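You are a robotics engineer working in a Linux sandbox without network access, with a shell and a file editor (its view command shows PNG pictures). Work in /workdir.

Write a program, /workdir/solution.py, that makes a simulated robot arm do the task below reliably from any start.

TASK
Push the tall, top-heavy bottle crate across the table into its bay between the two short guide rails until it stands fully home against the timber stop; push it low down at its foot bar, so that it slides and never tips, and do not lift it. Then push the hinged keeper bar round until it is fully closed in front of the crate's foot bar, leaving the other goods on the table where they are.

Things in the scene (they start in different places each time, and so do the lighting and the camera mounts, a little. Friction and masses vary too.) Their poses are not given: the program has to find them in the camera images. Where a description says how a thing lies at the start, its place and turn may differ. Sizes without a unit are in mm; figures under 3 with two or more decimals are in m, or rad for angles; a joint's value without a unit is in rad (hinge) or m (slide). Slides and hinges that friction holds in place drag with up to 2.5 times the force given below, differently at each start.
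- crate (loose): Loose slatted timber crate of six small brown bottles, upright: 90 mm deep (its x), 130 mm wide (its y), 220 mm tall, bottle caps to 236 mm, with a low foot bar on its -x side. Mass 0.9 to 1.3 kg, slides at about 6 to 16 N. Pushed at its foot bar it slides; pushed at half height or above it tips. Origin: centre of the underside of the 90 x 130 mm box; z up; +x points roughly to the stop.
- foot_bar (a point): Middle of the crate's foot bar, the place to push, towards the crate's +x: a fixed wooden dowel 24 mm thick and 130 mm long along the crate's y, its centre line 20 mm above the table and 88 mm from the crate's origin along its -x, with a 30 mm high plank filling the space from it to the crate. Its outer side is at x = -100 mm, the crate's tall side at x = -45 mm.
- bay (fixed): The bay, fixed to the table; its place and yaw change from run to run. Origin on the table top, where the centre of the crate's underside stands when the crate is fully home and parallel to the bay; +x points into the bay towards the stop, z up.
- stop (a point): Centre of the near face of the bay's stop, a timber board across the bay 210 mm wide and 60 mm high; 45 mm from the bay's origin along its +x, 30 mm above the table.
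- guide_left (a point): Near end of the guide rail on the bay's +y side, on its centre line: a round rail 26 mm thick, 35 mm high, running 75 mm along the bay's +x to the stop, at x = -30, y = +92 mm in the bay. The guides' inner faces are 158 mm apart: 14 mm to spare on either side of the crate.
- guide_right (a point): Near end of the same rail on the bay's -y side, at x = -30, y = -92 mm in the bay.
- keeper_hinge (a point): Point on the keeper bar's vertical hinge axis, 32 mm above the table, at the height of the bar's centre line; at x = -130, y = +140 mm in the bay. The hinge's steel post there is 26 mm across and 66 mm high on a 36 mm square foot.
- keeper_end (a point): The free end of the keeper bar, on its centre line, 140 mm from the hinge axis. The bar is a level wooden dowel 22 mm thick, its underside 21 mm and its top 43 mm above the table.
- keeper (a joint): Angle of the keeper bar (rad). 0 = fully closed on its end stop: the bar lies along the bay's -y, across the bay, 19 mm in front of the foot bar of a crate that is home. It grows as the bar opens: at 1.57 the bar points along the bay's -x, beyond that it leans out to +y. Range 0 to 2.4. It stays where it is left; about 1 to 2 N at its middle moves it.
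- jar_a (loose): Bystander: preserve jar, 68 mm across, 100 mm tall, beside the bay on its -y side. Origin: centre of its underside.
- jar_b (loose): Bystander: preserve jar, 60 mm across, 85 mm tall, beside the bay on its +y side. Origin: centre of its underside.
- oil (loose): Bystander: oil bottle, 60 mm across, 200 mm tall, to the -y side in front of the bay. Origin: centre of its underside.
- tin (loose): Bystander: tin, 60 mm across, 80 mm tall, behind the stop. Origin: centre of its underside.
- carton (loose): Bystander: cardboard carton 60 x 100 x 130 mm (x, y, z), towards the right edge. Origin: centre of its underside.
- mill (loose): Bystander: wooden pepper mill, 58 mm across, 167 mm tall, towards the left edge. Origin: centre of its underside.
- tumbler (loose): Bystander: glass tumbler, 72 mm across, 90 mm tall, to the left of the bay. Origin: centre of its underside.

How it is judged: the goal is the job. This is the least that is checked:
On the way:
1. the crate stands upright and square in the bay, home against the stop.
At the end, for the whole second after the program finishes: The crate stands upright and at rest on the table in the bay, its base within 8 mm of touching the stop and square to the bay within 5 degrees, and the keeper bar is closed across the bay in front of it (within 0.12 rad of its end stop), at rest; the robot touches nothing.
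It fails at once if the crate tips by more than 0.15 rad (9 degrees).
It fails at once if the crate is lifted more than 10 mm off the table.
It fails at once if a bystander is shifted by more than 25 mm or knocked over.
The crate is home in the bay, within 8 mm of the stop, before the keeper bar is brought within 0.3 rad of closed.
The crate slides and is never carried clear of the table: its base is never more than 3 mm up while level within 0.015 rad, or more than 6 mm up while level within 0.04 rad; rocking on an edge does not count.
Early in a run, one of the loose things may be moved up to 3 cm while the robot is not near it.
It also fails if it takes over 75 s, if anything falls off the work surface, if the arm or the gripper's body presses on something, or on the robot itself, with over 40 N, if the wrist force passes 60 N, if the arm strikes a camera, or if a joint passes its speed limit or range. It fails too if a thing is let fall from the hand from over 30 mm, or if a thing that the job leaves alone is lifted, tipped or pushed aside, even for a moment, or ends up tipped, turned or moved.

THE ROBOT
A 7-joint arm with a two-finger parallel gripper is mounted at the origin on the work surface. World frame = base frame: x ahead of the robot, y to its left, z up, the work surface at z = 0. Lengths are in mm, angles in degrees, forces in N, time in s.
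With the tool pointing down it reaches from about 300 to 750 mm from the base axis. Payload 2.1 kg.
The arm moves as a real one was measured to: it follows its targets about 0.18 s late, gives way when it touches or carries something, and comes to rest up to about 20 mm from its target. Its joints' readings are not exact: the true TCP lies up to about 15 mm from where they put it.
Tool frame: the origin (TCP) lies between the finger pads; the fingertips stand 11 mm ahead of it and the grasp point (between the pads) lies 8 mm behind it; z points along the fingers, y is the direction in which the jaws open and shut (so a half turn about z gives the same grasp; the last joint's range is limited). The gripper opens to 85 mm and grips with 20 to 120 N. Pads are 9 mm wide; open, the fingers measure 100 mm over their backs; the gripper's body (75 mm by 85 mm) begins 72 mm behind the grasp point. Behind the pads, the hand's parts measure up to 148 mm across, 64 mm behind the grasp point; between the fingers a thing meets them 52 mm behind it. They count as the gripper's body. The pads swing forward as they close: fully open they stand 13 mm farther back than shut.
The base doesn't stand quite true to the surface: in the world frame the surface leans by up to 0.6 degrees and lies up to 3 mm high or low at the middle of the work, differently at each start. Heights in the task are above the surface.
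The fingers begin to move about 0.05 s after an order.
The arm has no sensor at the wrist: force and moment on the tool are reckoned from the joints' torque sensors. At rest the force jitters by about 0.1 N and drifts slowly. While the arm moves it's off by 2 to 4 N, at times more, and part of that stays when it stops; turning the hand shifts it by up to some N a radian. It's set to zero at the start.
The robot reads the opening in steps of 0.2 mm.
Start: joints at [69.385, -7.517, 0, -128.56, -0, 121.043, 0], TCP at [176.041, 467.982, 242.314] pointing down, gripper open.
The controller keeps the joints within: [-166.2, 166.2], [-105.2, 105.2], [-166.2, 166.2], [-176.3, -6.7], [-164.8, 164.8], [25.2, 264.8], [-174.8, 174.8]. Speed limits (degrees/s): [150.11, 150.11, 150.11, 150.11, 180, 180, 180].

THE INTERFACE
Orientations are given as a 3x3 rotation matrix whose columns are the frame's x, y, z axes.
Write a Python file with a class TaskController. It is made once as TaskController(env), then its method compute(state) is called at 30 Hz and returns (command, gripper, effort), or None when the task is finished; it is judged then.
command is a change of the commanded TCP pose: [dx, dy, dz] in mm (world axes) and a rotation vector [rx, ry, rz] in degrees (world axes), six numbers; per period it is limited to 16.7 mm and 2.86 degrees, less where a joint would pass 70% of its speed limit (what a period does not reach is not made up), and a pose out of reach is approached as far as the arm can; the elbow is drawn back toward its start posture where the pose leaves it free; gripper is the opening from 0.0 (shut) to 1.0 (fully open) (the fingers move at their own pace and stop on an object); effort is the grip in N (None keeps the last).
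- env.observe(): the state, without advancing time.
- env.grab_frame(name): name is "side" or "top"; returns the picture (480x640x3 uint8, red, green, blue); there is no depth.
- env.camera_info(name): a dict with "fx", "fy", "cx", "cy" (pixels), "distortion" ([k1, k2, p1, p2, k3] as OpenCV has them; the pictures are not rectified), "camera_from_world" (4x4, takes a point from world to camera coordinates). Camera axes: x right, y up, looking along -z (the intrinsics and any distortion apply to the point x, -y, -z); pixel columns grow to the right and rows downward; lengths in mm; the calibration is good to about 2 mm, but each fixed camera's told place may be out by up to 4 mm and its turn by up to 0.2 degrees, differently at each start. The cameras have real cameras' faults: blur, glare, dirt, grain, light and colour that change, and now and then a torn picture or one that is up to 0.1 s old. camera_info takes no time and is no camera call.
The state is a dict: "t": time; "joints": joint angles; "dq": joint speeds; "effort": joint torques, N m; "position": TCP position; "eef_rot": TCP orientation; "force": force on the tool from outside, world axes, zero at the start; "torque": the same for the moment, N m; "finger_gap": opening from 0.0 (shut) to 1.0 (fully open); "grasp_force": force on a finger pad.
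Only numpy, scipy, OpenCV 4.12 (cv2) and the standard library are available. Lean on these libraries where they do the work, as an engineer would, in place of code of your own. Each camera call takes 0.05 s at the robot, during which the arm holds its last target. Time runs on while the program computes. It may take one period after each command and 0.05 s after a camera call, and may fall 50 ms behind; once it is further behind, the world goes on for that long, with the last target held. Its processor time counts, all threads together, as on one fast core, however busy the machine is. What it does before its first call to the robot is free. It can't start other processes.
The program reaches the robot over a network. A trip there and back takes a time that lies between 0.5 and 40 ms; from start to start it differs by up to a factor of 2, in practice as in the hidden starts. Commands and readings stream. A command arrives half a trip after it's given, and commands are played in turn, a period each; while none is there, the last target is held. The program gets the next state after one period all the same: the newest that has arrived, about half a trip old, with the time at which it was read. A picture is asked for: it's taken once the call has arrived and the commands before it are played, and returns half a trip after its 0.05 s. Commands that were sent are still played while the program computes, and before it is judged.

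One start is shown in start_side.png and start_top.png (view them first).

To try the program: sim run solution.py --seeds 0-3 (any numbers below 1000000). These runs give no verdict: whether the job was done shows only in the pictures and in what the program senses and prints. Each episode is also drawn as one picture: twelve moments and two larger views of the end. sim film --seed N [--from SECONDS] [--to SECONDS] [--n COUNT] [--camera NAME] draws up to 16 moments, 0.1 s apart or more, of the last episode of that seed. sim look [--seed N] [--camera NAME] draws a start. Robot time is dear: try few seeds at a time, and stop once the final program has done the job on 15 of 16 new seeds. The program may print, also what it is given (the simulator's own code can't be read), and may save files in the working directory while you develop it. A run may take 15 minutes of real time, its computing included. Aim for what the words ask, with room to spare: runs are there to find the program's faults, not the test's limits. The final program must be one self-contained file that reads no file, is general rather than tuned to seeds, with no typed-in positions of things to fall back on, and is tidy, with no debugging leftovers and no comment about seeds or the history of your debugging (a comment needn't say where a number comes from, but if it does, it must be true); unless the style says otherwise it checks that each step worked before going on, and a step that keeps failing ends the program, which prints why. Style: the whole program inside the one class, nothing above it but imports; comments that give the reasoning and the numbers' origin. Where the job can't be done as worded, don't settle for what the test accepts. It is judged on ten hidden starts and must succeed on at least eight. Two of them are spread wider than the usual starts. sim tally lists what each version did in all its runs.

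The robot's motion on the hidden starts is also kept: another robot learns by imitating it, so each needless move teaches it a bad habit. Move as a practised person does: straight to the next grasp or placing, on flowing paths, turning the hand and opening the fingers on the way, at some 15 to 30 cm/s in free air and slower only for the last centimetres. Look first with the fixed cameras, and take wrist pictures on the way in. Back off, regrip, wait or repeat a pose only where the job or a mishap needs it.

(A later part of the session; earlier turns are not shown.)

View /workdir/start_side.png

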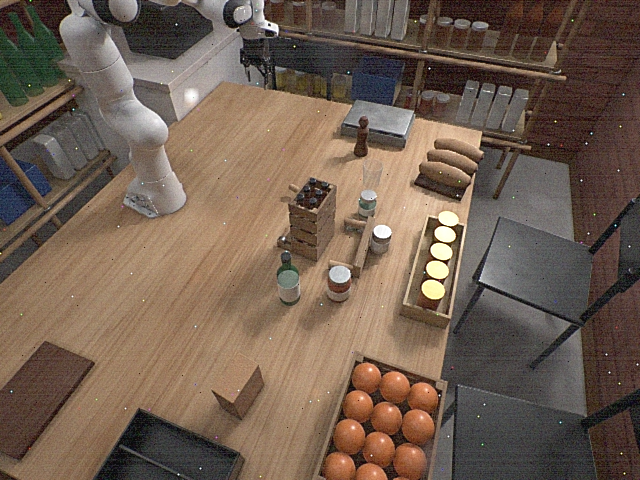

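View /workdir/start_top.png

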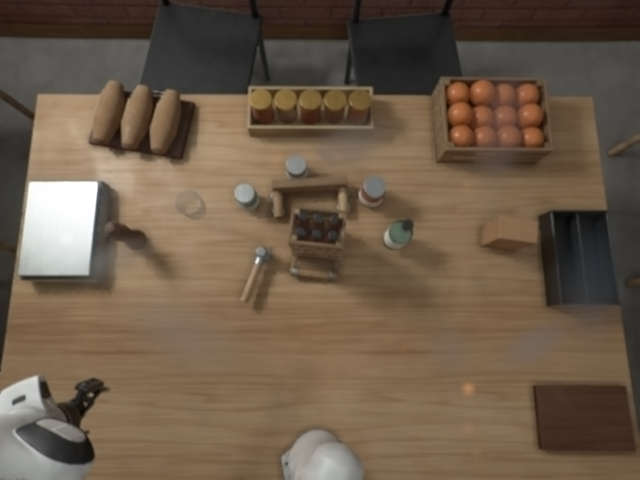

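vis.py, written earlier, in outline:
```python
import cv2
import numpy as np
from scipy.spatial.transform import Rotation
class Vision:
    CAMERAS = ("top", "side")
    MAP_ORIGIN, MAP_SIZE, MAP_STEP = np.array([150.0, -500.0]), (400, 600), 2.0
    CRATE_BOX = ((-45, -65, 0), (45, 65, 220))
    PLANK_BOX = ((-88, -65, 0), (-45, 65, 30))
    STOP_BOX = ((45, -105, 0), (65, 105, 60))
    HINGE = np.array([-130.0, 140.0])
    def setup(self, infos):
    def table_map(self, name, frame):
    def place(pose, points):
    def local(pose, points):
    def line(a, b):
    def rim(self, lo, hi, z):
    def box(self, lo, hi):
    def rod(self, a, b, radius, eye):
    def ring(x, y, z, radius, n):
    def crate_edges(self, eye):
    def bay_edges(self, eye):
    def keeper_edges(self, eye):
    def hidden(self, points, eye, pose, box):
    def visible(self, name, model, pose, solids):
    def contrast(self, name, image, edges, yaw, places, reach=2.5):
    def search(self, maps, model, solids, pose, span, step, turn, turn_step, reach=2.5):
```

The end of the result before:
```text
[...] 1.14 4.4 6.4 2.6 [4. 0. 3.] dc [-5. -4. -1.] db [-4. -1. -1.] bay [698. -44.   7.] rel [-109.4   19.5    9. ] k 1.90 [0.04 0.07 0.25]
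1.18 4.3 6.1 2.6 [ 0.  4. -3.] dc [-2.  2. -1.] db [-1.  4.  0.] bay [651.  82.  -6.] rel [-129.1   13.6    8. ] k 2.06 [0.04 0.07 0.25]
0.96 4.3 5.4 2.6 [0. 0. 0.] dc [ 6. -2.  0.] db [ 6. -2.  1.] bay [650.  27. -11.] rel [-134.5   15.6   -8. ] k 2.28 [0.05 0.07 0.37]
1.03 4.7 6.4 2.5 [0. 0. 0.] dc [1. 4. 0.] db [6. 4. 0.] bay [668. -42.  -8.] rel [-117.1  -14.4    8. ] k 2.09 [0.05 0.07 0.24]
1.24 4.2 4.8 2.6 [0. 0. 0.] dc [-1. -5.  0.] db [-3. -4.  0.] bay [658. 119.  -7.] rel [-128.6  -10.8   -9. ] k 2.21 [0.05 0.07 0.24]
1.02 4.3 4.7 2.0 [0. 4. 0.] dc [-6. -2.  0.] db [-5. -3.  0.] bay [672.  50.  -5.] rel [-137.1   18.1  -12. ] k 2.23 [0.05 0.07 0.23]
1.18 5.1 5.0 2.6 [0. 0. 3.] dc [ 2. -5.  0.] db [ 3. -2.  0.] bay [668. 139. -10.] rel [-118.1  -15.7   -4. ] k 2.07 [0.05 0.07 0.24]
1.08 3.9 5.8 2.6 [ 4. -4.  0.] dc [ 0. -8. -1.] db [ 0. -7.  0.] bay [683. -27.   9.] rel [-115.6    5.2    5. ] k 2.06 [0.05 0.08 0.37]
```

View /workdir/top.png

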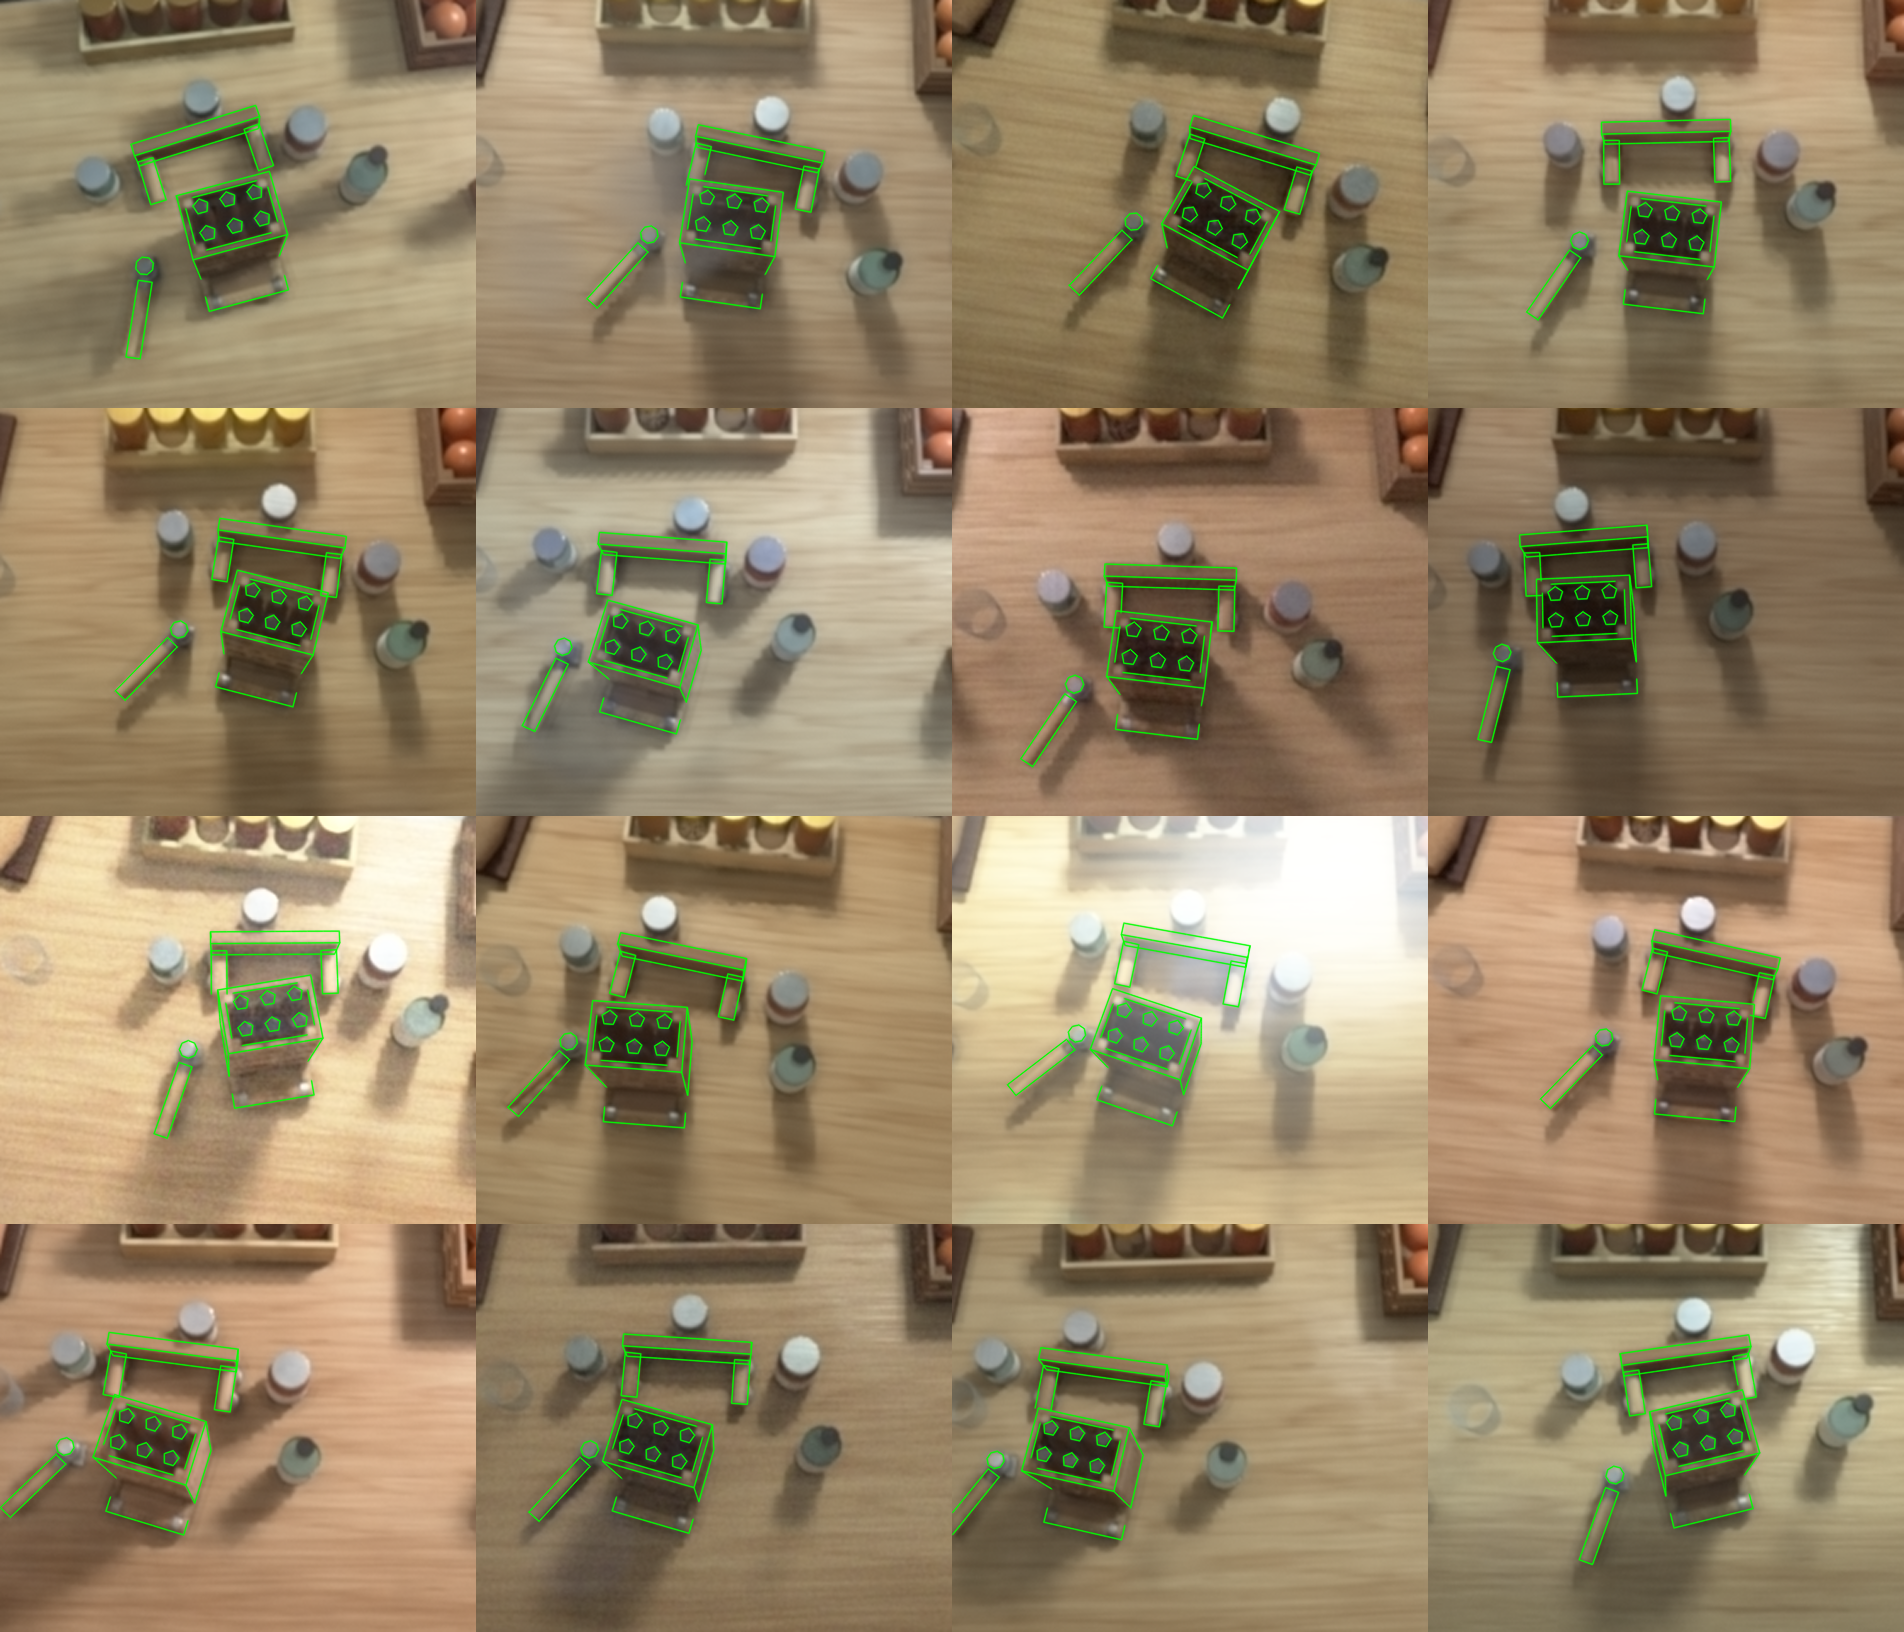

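```bash
cd /workdir; cat > exp_body.py <<'E'

import pickle,time
class TaskController(Vision):
    def __init__(s, env):
        s.env=env; s.g=s.job(); s.log=[]; s.pics=[]; s.grip=1.0; s.tag=''
    def compute(s, st):
        s.st=st
        try:
            p,R=next(s.g)
        except StopIteration:
            pickle.dump(dict(log=s.log,pics=s.pics,info=s.info,c=s.c,b=s.b),open('/workdir/data/e%d.pkl'%time.time_ns(),'wb'));return None
        d=np.r_[p-s.p,np.degrees((R*s.R.inv()).as_rotvec())];s.p,s.R=p.copy(),R
        s.log.append(dict(st,cmd=p.copy(),cR=R.as_matrix(),tag=s.tag))
        return d,s.grip,None
    def pic(s):
        s.pics.append((dict(s.st),s.tag,{n:s.env.grab_frame(n) for n in s.CAMERAS}))
    def hand(s,yaw,tilt=15):
        return Rotation.from_euler('ZYX',[yaw,-np.radians(tilt),np.pi])
    def move(s,p,R,T,via=None):
        p0,R0=s.p.copy(),s.R;rv=(R*R0.inv()).as_rotvec();n=int(T*30)
        via=(p0+p)/2 if via is None else via
        for i in range(1,n+1):
            u=i/n;u=u*u*(3-2*u)
            yield (1-u)**2*p0+2*u*(1-u)*via+u*u*p,Rotation.from_rotvec(rv*u)*R0
    def job(s):
        V=s;s.p=s.st['position'].copy();s.R=Rotation.from_matrix(s.st['eef_rot'])
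        s.info={n:s.env.camera_info(n) for n in s.CAMERAS};s.setup(s.info);s.pic()
        m={n:s.table_map(n,f) for n,f in s.pics[-1][2].items()}
        c,_=s.spot_crate(m);sol=lambda c:[(c,V.CRATE_BOX),(c,V.PLANK_BOX)]
        c,z=V.search(m,V.crate_edges,sol(c),c,16,2,12,2,3.5)
        b=np.array([c[0]+150,c[1],0]);b,zb=V.search(m,V.bay_edges,sol(c)+[(b,V.STOP_BOX)],b,90,6,33,3,4)
        b,zb=V.search(m,V.bay_edges,sol(c)+[(b,V.STOP_BOX)],b,8,1,4,1);s.c,s.b=c,b
        p=s.place(c,[-140,0,50]);s.tag='go'
        yield from s.move(p,s.hand(c[2]),2.8,np.array([p[0]-40,p[1]+60,200]))
        s.tag='wait'
        for i in range(25): yield s.p,s.R
        s.pic();s.tag='down';f0=s.st['force'].copy()
        while s.st['force'][2]-f0[2]<8 and s.p[2]>-40: yield s.p-[0,0,1],s.R
        zt=s.st['position'][2];print('touch',zt,s.p[2]);s.pic();s.tag='up'
        for i in range(45): yield s.p+[0,0,np.clip(.06*(zt+8-s.st['position'][2]),-1,1)],s.R
        s.pic();s.tag='push'
        f0=s.st['force'].copy();u=np.array([np.cos(c[2]),np.sin(c[2]),0]);yaw=c[2]
        for i in range(170):
            if i>35: yaw+=np.clip(b[2]-yaw,-.008,.008)
            u=np.array([np.cos(yaw),np.sin(yaw),0])
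            yield s.p+u*1.3+[0,0,.03*(zt+8-s.st['position'][2])],s.hand(yaw)
            if i%20==0:s.pic()
            if np.linalg.norm(s.st['force']-f0)>28:break
        s.pic();s.tag='back'
        yield from s.move(s.p-u*50,s.R,.8)
        for i in range(15): yield s.p,s.R
        s.pic()
E
cat vis.py exp_body.py > exp.py; sim run exp.py --seeds 3-4; ls data pics
```

```text
seed 3: ran (17.92 s, 0.17 s of it while the program computed)
  peaks (forces smoothed over 0.04 s; joint_speed as a share of its limit): {'wrist_N': 29.31, 'joint_speed': 0.36}
  printed:
    touch -4.076022413770378 -16.0
seed 4: ran (17.41 s, 0.36 s of it while the program computed)
  peaks (forces smoothed over 0.04 s; joint_speed as a share of its limit): {'wrist_N': 29.59, 'joint_speed': 0.28}
  printed:
    touch 5.67545373283944 -4.0
seed 3 drawn, picture: /workdir/pics/film_18_3.png
seed 4 drawn, picture: /workdir/pics/film_18_4.png
2 run
data:
e1799220568255812556.pkl
e1799220569818973468.pkl
s0.pkl
s1.pkl
s10.pkl
s11.pkl
s12.pkl
s13.pkl
s14.pkl
s15.pkl
s2.pkl
s3.pkl
s4.pkl
s5.pkl
s6.pkl
s7.pkl
s8.pkl
s9.pkl

pics:
film_18_3.png
film_18_4.png
look_1.png
look_2.png
```

View /workdir/pics/film_18_3.png

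```bash
cd /workdir; cat > a1.py <<'E'
import glob,pickle,numpy as np,cv2
from vis import *
np.set_printoptions(precision=1,suppress=True,linewidth=200)
for j,f in enumerate(sorted(glob.glob('data/e*.pkl'))):
    d=pickle.load(open(f,'rb'));V=Vision();V.setup(d['info']);b=d['b'];c=d['c']
    for l in d['log'][::7]:
        print('%.2f'%l['t'],l['tag'],V.local(b,l['position']),'err',l['cmd']-l['position'],'rot',np.degrees(Rotation.from_matrix(l['cR']@l['eef_rot'].T).as_rotvec()),'F',l['force'],'M',l['torque'].round(2)*10)
    ims=[]
    for st,tag,fr in d['pics']:
        m={n:V.table_map(n,fr[n]) for n in fr};c,_=V.spot_crate(m);sol=lambda c:[(c,V.CRATE_BOX),(c,V.PLANK_BOX)]
        c,z=V.search(m,V.crate_edges,sol(c),c,16,4,12,3,3.5);c,z=V.search(m,V.crate_edges,sol(c),c,4,1,3,.5)
        print(tag,V.local(b,c[:2]),np.degrees([c[2]-b[2]]),'hand in crate',V.local(c,st['position']),np.degrees([np.arctan2(-st['eef_rot'][0,1],st['eef_rot'][1,1])+np.pi-c[2]])%360, st['joints'])
    for k in (1,3,7,-2):
        fr=d['pics'][k][2];ims.append(np.vstack([cv2.resize(fr['top'][190:370,250:410],None,fx=3,fy=3,interpolation=2),cv2.resize(fr['side'][120:300,200:360],None,fx=3,fy=3,interpolation=2)]))
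    cv2.imwrite('z%d.png'%j,np.hstack(ims)[...,::-1])
E
python3 a1.py
```

View /workdir/z0.png

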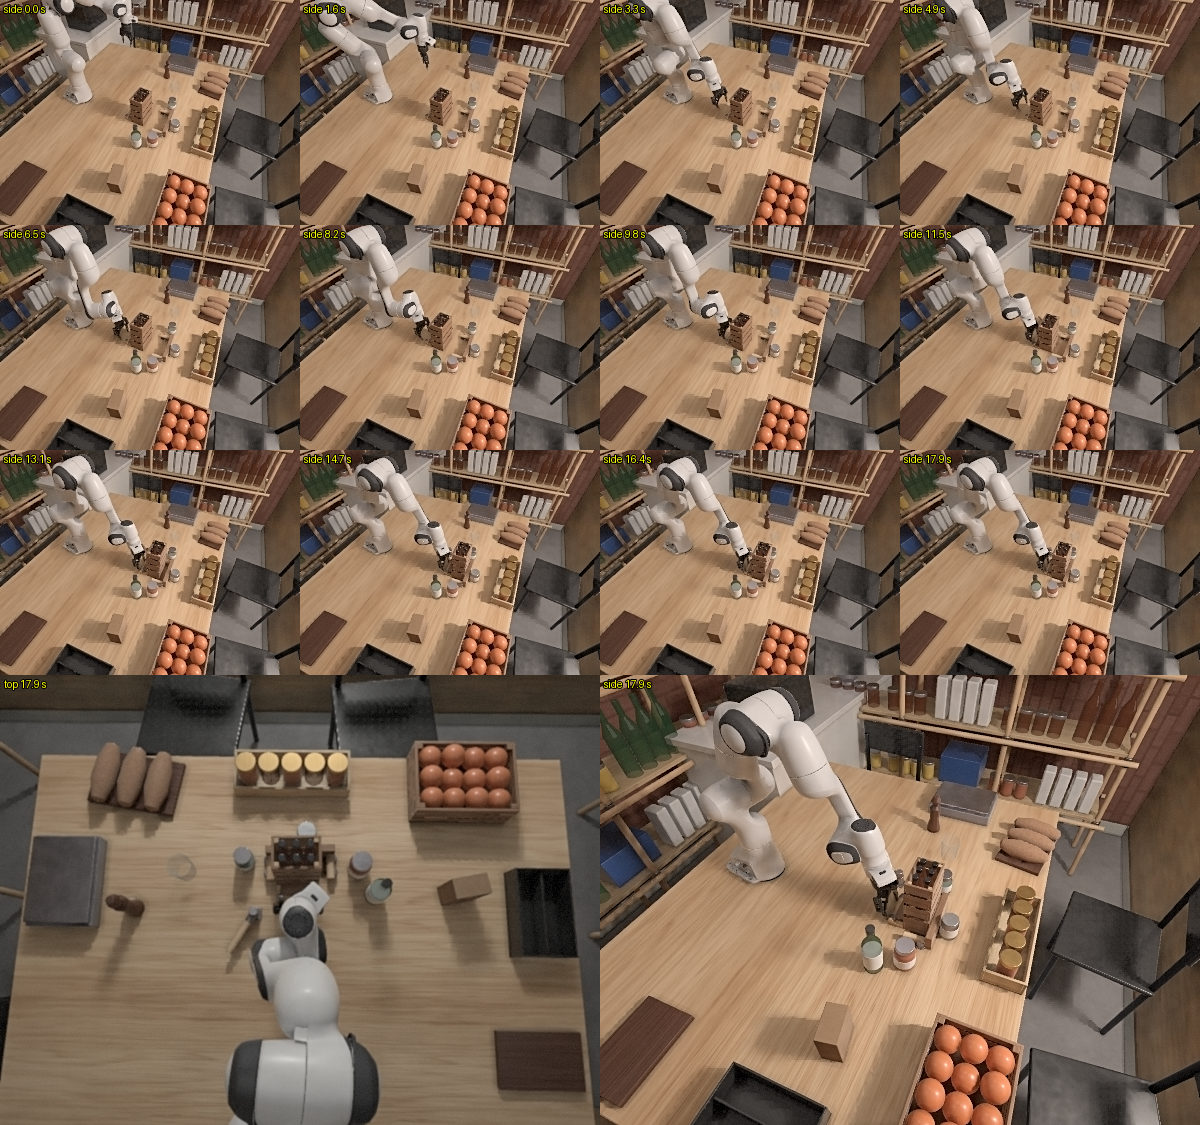

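```text
0.00 go [-596.4  466.   239.3] err [ 0.2 -0.4 -0. ] rot [ 0. -0. -0.] F [0. 0. 0.] M [ 0.1 -0.1  0.1]
0.73 go [-596.3  466.   239.2] err [ 11.5 -21.9  -2. ] rot [ 0.2 -0.4 -2.2] F [-0.   0.   0.1] M [ 0.1 -0.3  0.1]
0.97 go [-585.9  455.6  233.6] err [ 28.6 -58.9  -1.8] rot [ 1.1 -1.7 -5.9] F [1.2 3.8 0.9] M [ 4.5 -2.3  1.3]
1.20 go [-549.   416.9  227.2] err [ 33.2 -81.5  -4.4] rot [ 1.7 -2.6 -8.6] F [ 1.3  2.4 -0.7] M [ 3.8 -1.9  1. ]
1.43 go [-499.1  355.3  221.2] err [ 33.  -87.1 -12. ] rot [  1.9  -3.  -10.5] F [2.1 1.7 1.3] M [ 1.7 -2.6  1.2]
1.67 go [-447.1  283.8  209.3] err [ 32.1 -81.8 -18.1] rot [  1.9  -3.2 -11.7] F [2.5 2.9 0.1] M [ 4.6 -3.2  1.3]
1.90 go [-398.2  213.5  191.6] err [ 30.3 -70.5 -22.7] rot [  1.5  -3.1 -12.3] F [0.3 3.  0.6] M [ 4.5  0.8 -0.3]
2.13 go [-357.3  152.   172.3] err [ 28.9 -57.2 -28.9] rot [  0.9  -2.5 -12.4] F [-0.4  3.2 -0.5] M [ 5.6  2.2 -0.8]
2.37 go [-324.1  103.7  151.9] err [ 26.  -44.3 -35.4] rot [  0.3  -1.6 -11.8] F [0.5 3.5 0.9] M [ 5.6  1.6 -0.5]
2.60 go [-297.7   68.7  124.6] err [ 20.8 -32.3 -34. ] rot [  0.1  -1.3 -10.5] F [1.  4.5 1.3] M [ 7.3  1.1 -0.5]
2.83 go [-282.2   43.7   95.6] err [ 18.8 -20.7 -26.7] rot [-0.  -1.1 -8.4] F [2.6 3.6 0.5] M [ 6.4 -1.1  0.1]
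3.07 go [-270.5   27.5   73.3] err [ 14.5 -10.3 -18.9] rot [ 0.1 -0.9 -5.7] F [ 1.4  3.7 -0.1] M [ 7.2  0.8 -0.5]
3.30 wait [-264.    20.7   57.2] err [10.4 -4.5 -7.2] rot [ 0.1 -0.6 -2.5] F [2.4 5.2 0.8] M [ 9.4 -0.7 -0.4]
3.53 wait [-261.5   18.7   50.3] err [ 8.2 -2.1 -0.3] rot [ 0.  -0.6 -0.8] F [4.1 4.7 0.7] M [ 8.7 -3.4  0.2]
3.77 wait [-260.4   18.9   50.6] err [ 7.1 -2.1 -0.6] rot [ 0.  -0.5 -0.6] F [3.9 5.3 0.3] M [ 9.8 -3.1  0. ]
4.00 wait [-260.3   18.9   50.6] err [ 7.  -2.1 -0.6] rot [ 0.  -0.5 -0.6] F [3.7 5.3 0.4] M [ 9.8 -2.9  0. ]
4.39 down [-260.4   18.8   50.6] err [ 7.  -2.1 -4.6] rot [ 0.  -0.4 -0.6] F [3.7 5.2 0.5] M [ 9.5 -3.  -0. ]
4.62 down [-260.8   18.8   49.2] err [  7.5  -2.1 -10.2] rot [ 0.1 -0.3 -0.6] F [3.5 5.1 0.5] M [ 9.4 -2.8  0.1]
4.86 down [-261.6   19.6   42.8] err [  8.1  -3.  -10.8] rot [ 0.1 -0.3 -0.6] F [3.2 4.1 1.1] M [ 7.8 -2.  -0. ]
5.09 down [-261.6   20.7   35.3] err [  8.   -4.1 -10.3] rot [ 0.1 -0.4 -0.6] F [2.3 6.3 0. ] M [11.3 -0.8 -0.5]
5.33 down [-261.2   17.7   28.3] err [  8.   -1.  -10.3] rot [ 0.1 -0.4 -0.5] F [2.4 4.8 0.7] M [ 9.  -0.8 -0.3]
5.56 down [-261.2   17.9   21.5] err [  8.   -1.3 -10.5] rot [ 0.1 -0.4 -0.5] F [2.2 5.5 0.4] M [10.  -0.6 -0.4]
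5.79 down [-261.    18.4   14.5] err [  7.8  -1.7 -10.5] rot [ 0.  -0.4 -0.4] F [ 1.5  5.7 -0.6] M [10.9  0.3 -0.6]
6.03 down [-260.9   18.4    7.6] err [  7.7  -1.7 -10.6] rot [ 0.1 -0.4 -0.6] F [ 2.   5.3 -0.7] M [10.2 -0.5 -0.5]
6.42 up [-260.6   18.5    5.8] err [ 7.3 -1.8 -7. ] rot [ 0.2 -0.1 -0.9] F [-5.   4.   9.6] M [ 8.5 12.6 -0.3]
6.65 up [-259.7   18.4    5.9] err [ 6.5 -1.6 -3.8] rot [-0.  -0.   0.1] F [-3.3  3.   6.8] M [ 3.7 11.  -1.5]
6.88 up [-258.9   18.2    6. ] err [ 5.7 -1.2 -0.6] rot [-0.2 -0.   0.8] F [-3.3  3.9  8.8] M [ 3.1 11.6 -3.2]
7.12 up [-258.7   18.2    6. ] err [ 5.6 -1.2  2.7] rot [-0.2 -0.1  0.9] F [-4.   3.9  9.8] M [ 3.1 13.1 -3.4]
7.35 up [-258.6   18.2    6.1] err [ 5.4 -1.1  5.7] rot [-0.2 -0.1  1. ] F [-2.7  4.   7.2] M [ 4.1 11.6 -3.5]
7.58 up [-258.1   18.2    6.4] err [ 4.9 -1.1  8.6] rot [-0.1 -0.2  0.9] F [2.3 3.5 0. ] M [ 6.9 -0.5 -0.2]
8.13 push [-253.8   20.4   10.8] err [ 4.  -3.8  6.3] rot [-0.2  0.4  0.5] F [ 3.6  5.5 -2.6] M [11.1 -3.1 -0.1]
8.37 push [-252.3   19.9   11.3] err [11.3 -5.8  6.3] rot [-0.2  0.5  0.5] F [ 3.2  6.2 -2.2] M [12.1 -2.6 -0.2]
8.60 push [-245.    19.8   13.5] err [12.8 -7.4  4.3] rot [-0.3  0.6  0.5] F [ 2.4  4.8 -2.1] M [ 9.9 -1.1 -0.2]
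8.99 push [-231.4   17.2   18.5] err [ 8.4 -5.6 -1.1] rot [-0.3  0.8  0.5] F [ 1.7  3.5 -1. ] M [ 7.5  0.3 -0.1]
9.22 push [-228.1   17.2   19.5] err [13.8 -7.9 -3.3] rot [-0.4  0.9  0.5] F [1.6 4.4 0.6] M [ 8.5  0.5 -0.2]
9.46 push [-219.9   15.4   19.8] err [14.6 -7.6 -4.8] rot [-0.3  0.9  1.4] F [1.2 3.5 1.1] M [ 6.8  1.4 -0.3]
9.85 push [-211.2   14.8   18. ] err [14.9 -8.1 -4.1] rot [-0.3  0.6  2.3] F [-1.1  4.6  2.8] M [10.5  6.3  0.7]
10.08 push [-209.    13.2   17.8] err [21.9 -8.  -4.8] rot [-0.3  0.4  4.1] F [-2.6  5.8  2.1] M [ 9.   9.4 -2.5]
10.32 push [-200.     9.    17.7] err [22.6 -4.  -5.6] rot [-0.1  0.4  2.8] F [-3.9  4.1  3.9] M [ 5.2 11.7 -3.2]
10.71 push [-186.1    8.1   17.6] err [18.  -2.3 -6.3] rot [0.1 0.5 1. ] F [-4.3  4.4  4.1] M [ 5.1 11.8 -3.2]
10.94 push [-181.4    8.6   17.7] err [22.3 -3.5 -7.2] rot [0.1 0.4 0.9] F [-4.8  5.9  4. ] M [ 8.1 12.7 -2.7]
11.18 push [-172.4    9.4   17.5] err [22.3 -4.3 -7.9] rot [0.1 0.5 0.8] F [-4.   5.5  5.1] M [ 8.4 11.4 -1.8]
11.57 push [-159.6   10.3   16.4] err [18.5 -4.5 -7.4] rot [0.2 0.6 0.7] F [-4.6  5.9  4.9] M [ 9.5 12.  -1.6]
11.80 push [-154.2   10.4   16.1] err [22.1 -5.2 -7.6] rot [0.2 0.5 0.7] F [-3.   6.   4.9] M [ 9.9  9.5 -0.9]
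12.03 push [-144.9   10.5   16.1] err [21.9 -5.3 -8.1] rot [0.2 0.5 0.6] F [-3.   5.5  4.7] M [ 9.5  9.3 -0.8]
12.43 push [-133.1   10.5   14.9] err [19.2 -4.9 -7.3] rot [0.3 0.6 0.6] F [-3.1  6.5  5.1] M [10.9  9.4 -0.6]
12.66 push [-126.9   10.4   14.7] err [22.1 -5.3 -7.4] rot [0.3 0.5 0.6] F [-3.5  6.4  5.2] M [10.7 10.4 -0.8]
12.89 push [-117.5   10.3   14.7] err [21.8 -5.1 -7.6] rot [0.3 0.5 0.6] F [-3.8  5.8  4. ] M [10.3 10.4 -0.9]
13.28 push [-106.4   10.2   14.1] err [19.8 -4.7 -7.2] rot [0.4 0.5 0.6] F [-4.2  6.5  6.9] M [10.7 11.2 -0.9]
13.52 push [-99.6  10.1  14.2] err [22.1 -4.9 -7.4] rot [0.4 0.4 0.6] F [-4.   5.7  4.6] M [10.2 11.1 -0.8]
13.91 push [-98.6   9.6  14.3] err [30.2 -5.7 -7.6] rot [ 0.3 -1.1  0.7] F [-11.6   7.4   9.3] M [15.2 28.9 -0.7]
14.14 push [-98.3   9.3  14.4] err [39.  -6.8 -7.7] rot [ 0.3 -1.5  0.6] F [-14.4   7.1  11.2] M [15.2 34.9 -0. ]
14.38 push [-98.    8.6  14.4] err [47.8 -7.5 -8. ] rot [ 0.3 -2.4  0.5] F [-18.7   8.1  13.1] M [19.  45.3  0.5]
14.77 back [-97.7   7.7  14.6] err [44.7 -6.1 -8.2] rot [ 0.3 -3.8  0.3] F [-22.6   8.3  15.8] M [21.5 55.6  1.1]
15.00 back [-97.9   7.7  14.5] err [25.7 -3.1 -8.1] rot [ 0.3 -3.8  0.3] F [-20.7   7.9  16.3] M [20.5 50.   1.2]
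15.23 back [-98.3   8.   14.1] err [ 6.9 -0.4 -7.7] rot [ 0.3 -3.1  0.3] F [-13.    5.1  14.7] M [11.6 30.7  0.4]
15.47 back [-98.7   9.   12.7] err [ 1.6 -0.6 -6.3] rot [ 0.2 -1.1  0.2] F [-0.4  5.2  2.8] M [9.7 3.9 0.2]
15.70 back [-98.6   9.8   7.3] err [ 1.4 -1.4 -0.9] rot [ 0.1 -0.4  0.1] F [-1.9  4.3  7.8] M [ 4.2  6.3 -1.2]
 [-115.9   -3.2] [-8.5] hand in crate [-544.5  393.   239.3] [86.9] [  69.4   -7.1    0.  -128.5    0.   121.    -0. ]
wait [-115.9   -3.2] [-8.5] hand in crate [-146.1    0.4   50.6] [0.1] [   6.6    1.   -13.7 -160.   -28.   174.7   37.9]
down [-115.9   -3.2] [-8.5] hand in crate [-146.6   -0.1    5.7] [0.2] [  14.1   11.7  -23.6 -157.3  -40.6  183.4   49.7]
up [-115.8   -4.2] [-8.5] hand in crate [-142.8    2.1    7.5] [358.9] [  18.2   11.7  -25.5 -158.   -30.3  183.8   42.9]
push [-115.9   -3.2] [-8.5] hand in crate [-140.8    2.8    9.7] [359.] [  18.4   11.4  -25.5 -158.   -29.5  183.8   42.2]
push [-115.9   -3.2] [-8.5] hand in crate [-124.5    3.3   15.7] [359.] [  14.3   11.3  -20.7 -156.3  -23.5  182.4   36.7]
push [-114.8   -4. ] [-9.] hand in crate [-101.7    2.7   18.9] [359.7] [   8.6   12.6  -14.7 -152.9  -18.2  180.6   31.2]
push [-95.   -0.9] [-3.5] hand in crate [-101.     2.5   17.7] [1.7] [  -4.7   14.3   -2.7 -149.6  -14.   179.3   17.5]
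push [-67.4   3.5] [-3.] hand in crate [-102.4    0.8   17.5] [2.2] [  -5.8   16.9   -1.1 -145.1  -11.4  177.4   14.3]
push [-46.3   4.8] [-2.5] hand in crate [-97.3   1.4  16.1] [1.9] [  -5.8   19.8   -0.7 -140.2   -9.4  175.4   12.4]
push [-14.8   3.7] [-3.] hand in crate [-102.9    1.2   14.7] [2.4] [  -5.8   22.7   -0.6 -135.1   -7.8  173.2   10.9]
push [-1.8  4.8] [-2.5] hand in crate [-96.9   0.7  14.3] [1.9] [  -5.8   24.8   -0.4 -130.7   -6.5  170.     9.7]
push [-0.8  4.9] [-2.5] hand in crate [-97.1  -0.9  14.5] [2.1] [  -5.8   25.1   -0.3 -128.5   -5.4  165.7    8.4]
back [-0.8  4.9] [-2.] hand in crate [-98.    1.4   7.4] [1.8] [  -5.8   25.8   -0.4 -130.5   -5.   170.9    7.9]
0.00 go [-447.3  504.7  239.3] err [ 0.1 -0.3 -0. ] rot [ 0. -0. -0.] F [0. 0. 0.] M [-0.  -0.  -0.1]
0.55 go [-447.3  504.6  239.2] err [  8.  -20.9  -2. ] rot [ 0.2 -0.4 -1.9] F [-0.   0.1  0.3] M [ 0.  -0.  -0.1]
0.78 go [-442.   493.3  233.6] err [ 20.1 -56.4  -1.7] rot [ 1.2 -1.5 -5.2] F [-1.1  1.1 -2.4] M [0.3 1.3 0.2]
1.02 go [-422.5  451.2  227.1] err [ 22.9 -78.6  -4.4] rot [ 1.8 -2.6 -7.6] F [-0.5 -0.2 -3.3] M [-1.   1.1  0.1]
1.25 go [-397.3  385.1  221.3] err [ 22.3 -84.7 -12. ] rot [ 2.2 -2.9 -9.2] F [-1.6  0.1 -1.8] M [-0.4  1.9  0.5]
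1.48 go [-372.1  308.8  209.6] err [ 21.3 -80.  -18.4] rot [  2.3  -3.2 -10.2] F [ 0.4 -0.9 -3. ] M [-1.3  1.3 -0.3]
1.72 go [-348.8  233.2  192. ] err [ 20.1 -68.6 -23.1] rot [  2.1  -3.3 -10.8] F [-1.2 -1.  -0.8] M [-0.9  2.2  0.1]
1.95 go [-328.5  166.5  170.1] err [ 18.5 -54.7 -26.7] rot [  1.7  -3.  -10.8] F [ 0.3 -3.  -1.3] M [-2.2  1.9 -1.1]
2.18 go [-313.2  114.2  148.9] err [ 18.  -41.7 -32.4] rot [  0.9  -2.  -10.3] F [-0.7 -1.6 -1.5] M [-1.3  3.2 -0.5]
2.42 go [-299.9   76.5  126.1] err [ 15.4 -30.6 -35.5] rot [ 0.4 -0.9 -9.2] F [ 0.4 -2.3 -1.7] M [-1.4  3.4 -1. ]
2.65 go [-288.8   50.4  100.3] err [ 11.2 -20.4 -31.4] rot [ 0.3 -0.6 -7.4] F [-1.4 -2.1 -1.5] M [-1.1  4.4 -1.2]
2.88 go [-285.    33.    75.1] err [ 11.  -10.6 -20.8] rot [ 0.  -0.4 -5. ] F [ 0.4 -3.7  0.3] M [-1.6  2.7 -1.8]
3.12 wait [-283.2   24.6   58.5] err [ 9.9 -4.1 -8.5] rot [-0.  -0.2 -2.2] F [ 1.  -2.7 -1.4] M [-0.7  3.5 -1.2]
3.35 wait [-281.4   22.1   51.2] err [ 8.  -1.7 -1.2] rot [-0.1 -0.4 -0.7] F [-0.9 -2.8 -1.6] M [-0.6  4.4 -1.5]
3.58 wait [-280.3   22.3   51.1] err [ 6.8 -1.9 -1.1] rot [-0.  -0.3 -0.6] F [-1.  -3.  -1.4] M [-0.6  4.4 -1.7]
3.82 wait [-280.2   22.3   51.2] err [ 6.8 -1.9 -1.2] rot [-0.  -0.3 -0.6] F [-1.2 -3.  -1.5] M [-0.6  4.7 -1.8]
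4.21 down [-280.2   22.2   51.2] err [ 6.8 -1.9 -5.2] rot [-0.  -0.3 -0.6] F [-1.3 -2.9 -1.6] M [-0.5  4.7 -1.7]
4.44 down [-280.4   21.8   50.1] err [  7.   -1.5 -11.1] rot [ 0.2 -0.1 -0.6] F [-1.9 -2.9 -0.6] M [-0.7  4.6 -1.9]
4.67 down [-281.6   21.    44. ] err [  8.1  -0.6 -12. ] rot [ 0.4  0.  -0.6] F [-1.7 -1.7 -0.7] M [ 0.1  4.4 -1.3]
4.91 down [-282.5   20.8   37. ] err [  9.   -0.4 -12. ] rot [ 0.6  0.  -0.6] F [-1.8 -0.8 -0.4] M [ 0.6  4.3 -0.5]
5.14 down [-282.3   21.1   30.1] err [  8.8  -0.7 -12.1] rot [ 0.8  0.  -0.6] F [ 0.2 -1.9 -1.2] M [ 0.1  3.9 -0.9]
5.38 down [-281.2   22.8   23.1] err [  7.8  -2.4 -12.1] rot [ 1.   0.1 -0.6] F [-0.  -1.6 -1.8] M [ 0.6  4.4 -0.8]
5.61 down [-280.9   21.2   15.9] err [  7.4  -0.8 -11.9] rot [ 1.1  0.1 -0.5] F [ 1.4 -1.7 -1.6] M [ 0.5  3.5 -0.7]
5.84 down [-280.9   19.9    8.8] err [  7.3   0.4 -11.8] rot [ 0.9  0.1 -0.4] F [ 1.3 -2.5 -0.5] M [-0.2  3.1 -1. ]
6.08 down [-280.8   22.3    2.3] err [  7.3  -2.  -12.3] rot [ 0.2 -0.  -0.5] F [ 0.7 -0.9 -0.9] M [ 0.7  3.6 -0.3]
6.31 up [-280.4   22.3   -4.1] err [  7.   -2.  -11.4] rot [ 0.1 -0.1 -0.6] F [-6.6 -5.7 16.5] M [-9.5 14.1 -3.5]
6.70 up [-280.5   22.1   -4. ] err [ 7.  -1.8 -8.2] rot [-0.2  0.3 -0.5] F [-5.4 -1.9  9.6] M [-4.6 13.6 -1.8]
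6.93 up [-280.    22.1   -3.8] err [ 6.5 -1.7 -5.1] rot [-0.4  0.4  0. ] F [-5.9 -1.6  6.8] M [-4.7 14.8 -3.9]
7.17 up [-279.4   22.    -3.7] err [ 5.9 -1.8 -2. ] rot [-0.6  0.3  0.6] F [-6.2 -3.3  6.6] M [-6.6 15.1 -4.9]
7.40 up [-279.2   22.1   -3.6] err [ 5.7 -1.8  1.1] rot [-0.7  0.   0.7] F [-6.2 -3.5  6.2] M [-7.  15.4 -4.9]
7.63 up [-279.    22.2   -3.5] err [ 5.6 -2.   4.1] rot [-0.8 -0.2  0.8] F [-5.8 -3.9  5.4] M [-7.3 15.4 -5. ]
7.87 up [-277.5   22.9   -3. ] err [ 4.  -2.7  6.7] rot [-0.8 -0.4  0.7] F [ 0.1 -2.5 -0.7] M [-0.6  3.6 -1.2]
8.42 push [-270.4   23.2    0.1] err [ 3.4 -4.1  5. ] rot [-0.7 -0.2  0.4] F [-0.6 -3.2 -2.2] M [-0.7  4.7 -1.8]
8.65 push [-266.    22.6    1.3] err [ 8.1 -4.7  4.6] rot [-0.7 -0.2  0.5] F [-0.1 -1.7 -2.9] M [ 0.3  5.  -0.9]
8.88 push [-259.2   21.5    3. ] err [10.3 -4.8  3.2] rot [-0.7 -0.2  0.5] F [-1.1 -1.1 -2.4] M [ 0.6  5.2 -0.7]
9.28 push [-251.9   20.5    4.4] err [12.  -5.2  1.8] rot [-0.6 -0.3  0.5] F [-1.9 -1.4 -1.9] M [ 0.3  5.3 -1.1]
9.51 push [-246.5   19.     5.7] err [15.6 -4.9  0.3] rot [-0.6 -0.2  0.6] F [-0.9 -1.8 -1.6] M [ 0.2  4.6 -1.1]
9.74 push [-239.5   18.3    7.3] err [17.6 -5.5 -1.9] rot [-0.4 -0.1  2.3] F [-2.6 -1.6 -1.8] M [ 1.3  9.5 -0.1]
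10.13 push [-232.2   15.5    7.3] err [19.3 -3.4 -2.7] rot [ 0.1 -0.3  3.4] F [-3.5 -0.6 -0.1] M [ 1.8 10.2 -0.9]
10.37 push [-226.1   12.     7.1] err [22.1 -0.1 -3.1] rot [ 0.6 -0.5  4.5] F [-4.9 -2.6 -1.3] M [-1.6 11.9 -3. ]
10.60 push [-216.9    8.3    7.1] err [21.8  3.6 -3.7] rot [ 0.8 -0.5  2.3] F [-4.5 -1.2  0.3] M [-1.9 11.3 -2.1]
11.00 push [-206.1    7.9    7.2] err [20.1  3.9 -4.6] rot [ 0.6 -0.3  1.1] F [-4.1 -3.   1.2] M [-4.1 11.1 -2.8]
11.23 push [-198.6    9.8    7.4] err [21.8  2.1 -5.5] rot [ 0.3 -0.2  1.1] F [-4.  -3.9  0.6] M [-4.9 10.9 -3.3]
11.47 push [-188.8   11.6    7.2] err [21.2  0.3 -6. ] rot [ 0.1 -0.1  1. ] F [-4.7 -2.6 -0.7] M [-3.2 12.4 -2.3]
11.87 push [-178.1   12.8    7. ] err [19.6 -1.  -6.4] rot [-0.1  0.2  0.8] F [-5.4 -2.4  0.9] M [-1.8 12.8 -1.7]
12.10 push [-170.3   13.4    7.1] err [21.  -1.6 -7.2] rot [-0.3  0.3  0.8] F [-4.5 -2.6  0.7] M [-2.6 12.  -1.8]
12.50 push [-154.3   14.4    6.3] err [14.2 -3.  -7. ] rot [-0.5  0.5  0.7] F [-4.4 -2.5  1. ] M [-2.3 11.2 -1.8]
12.73 push [-150.6   14.5    5.4] err [19.5 -2.8 -6.5] rot [-0.5  0.5  0.7] F [-5.5 -2.5  1.5] M [-1.3 12.6 -1.4]
12.97 push [-142.6   14.5    5.6] err [20.6 -2.7 -7. ] rot [-0.5  0.5  0.7] F [-4.2 -2.3  0.3] M [-1.5 12.1 -1.4]
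13.37 push [-127.5   14.7    5. ] err [14.7 -3.2 -6.7] rot [-0.5  0.6  0.6] F [-3.6 -1.9 -0. ] M [-1.4 11.2 -1.4]
13.60 push [-123.7   14.5    4.3] err [19.9 -2.7 -6.1] rot [-0.5  0.6  0.6] F [-4.  -1.6  0.2] M [-0.5 12.2 -0.8]
13.83 push [-115.3   14.5    4.4] err [20.7 -2.6 -6.4] rot [-0.4  0.5  0.7] F [-4.  -1.9  2.3] M [-1.1 10.7 -1. ]
14.22 push [-102.    14.3    4.3] err [16.5 -2.6 -6.3] rot [-0.3  0.5  0.6] F [-5.8 -0.8  3.7] M [-0.4 13.7 -0.1]
14.46 push [-101.7   14.     4.1] err [25.2 -1.9 -6.2] rot [-0.2  0.2  0.6] F [-13.1  -1.7  11. ] M [-0.4 27.5  0.4]
14.69 push [-101.2   13.3    4.2] err [33.8 -0.8 -6.3] rot [ 0.  -0.5  0.5] F [-19.9  -1.2  14.2] M [ 2.1 40.1  2.1]
15.24 back [-101.    12.5    4.2] err [33.7  0.  -6.4] rot [ 0.6 -1.8  0.3] F [-23.1  -2.8  14.8] M [ 2.4 49.1  2. ]
15.47 back [-100.9   12.3    4.1] err [15.5 -0.8 -6.3] rot [ 0.6 -1.9  0.3] F [-23.2  -2.5  16.9] M [ 4.1 48.8  2.7]
15.71 back [-101.4   12.4    3.8] err [-4.3 -1.9 -6. ] rot [ 0.5 -1.5  0.2] F [-9.2 -2.   8. ] M [ 1.  21.6  1.7]
15.94 back [-103.9   13.1    0.8] err [-9.6 -2.8 -3. ] rot [-0.  -0.2  0.4] F [ 1.3 -2.8  3.2] M [-3.7 -1.1 -1.4]
16.18 back [-104.    13.2    1. ] err [-9.5 -2.9 -3.1] rot [-0.3  0.7  0.4] F [ 0.6 -3.   4.2] M [-3.2 -0.3 -1.4]
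16.41 back [-103.9   13.1    1. ] err [-9.6 -2.9 -3.1] rot [-0.3  0.7  0.4] F [ 0.4 -3.   4.4] M [-3.2 -0.3 -1.5]
 [-136.3   -1.9] [-8.5] hand in crate [-382.5  455.   239.3] [74.9] [  69.4   -7.1   -0.  -128.5    0.   121.     0. ]
wait [-135.3   -1.9] [-9.] hand in crate [-146.9    1.2   51.2] [0.6] [   3.1   -8.2  -12.7 -172.3  -34.4  178.7   30. ]
down [-136.3   -1.9] [-8.5] hand in crate [-146.1    2.6   -4.1] [0.1] [ -24.8   10.7    9.2 -154.3 -115.   181.   104.6]
up [-136.3   -1.9] [-8.5] hand in crate [-141.4    5.1   -2.3] [359.] [ -35.    10.9   18.5 -155.5 -106.6  180.    96. ]
push [-136.3   -1.9] [-9.] hand in crate [-138.2    4.    -0.8] [359.6] [ -35.    10.8   18.5 -155.5 -104.9  180.    94.2]
push [-136.3   -1.9] [-8.5] hand in crate [-122.4    4.9    3.5] [359.] [ -34.3   10.7   18.  -155.5  -94.4  180.    84. ]
push [-133.3   -3. ] [-10.] hand in crate [-107.1    3.     7.3] [0.8] [ -30.6   10.7   15.3 -155.1  -83.   180.    73.4]
push [-107.3   -2.4] [-3.5] hand in crate [-108.8    3.6    7.1] [1.5] [ -29.7   12.4   14.4 -154.1  -67.2  180.5   50.2]
push [-82.8   5.3] [-2.5] hand in crate [-106.1    1.6    7.2] [1.5] [ -26.6   14.4   13.8 -152.   -54.6  180.6   39. ]
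push [-54.7   6.9] [-3.] hand in crate [-107.2    1.5    6.9] [2.2] [ -23.2   16.5   12.9 -149.2  -43.8  180.5   30.4]
push [-29.6   7.6] [-2.5] hand in crate [-106.2    2.3    5.6] [1.8] [ -20.3   18.8   12.4 -145.7  -35.   179.1   23.6]
push [-5.6  8.3] [-2.5] hand in crate [-104.4    1.6    4.5] [1.8] [ -17.7   21.1   11.7 -141.6  -27.8  177.4   18. ]
push [-1.6  8.1] [-2.] hand in crate [-99.6   1.5   4.2] [1.6] [ -15.6   21.7   11.  -139.4  -22.1  174.3   13.3]
push [-1.6  8.1] [-2.] hand in crate [-99.4   1.    4.3] [1.7] [ -15.    21.7   10.8 -139.   -20.8  173.2   12.2]
back [-1.6  8.1] [-1.5] hand in crate [-102.5    2.4    1. ] [1.1] [ -11.3   21.7    7.3 -141.3  -15.7  178.4    8.2]
```

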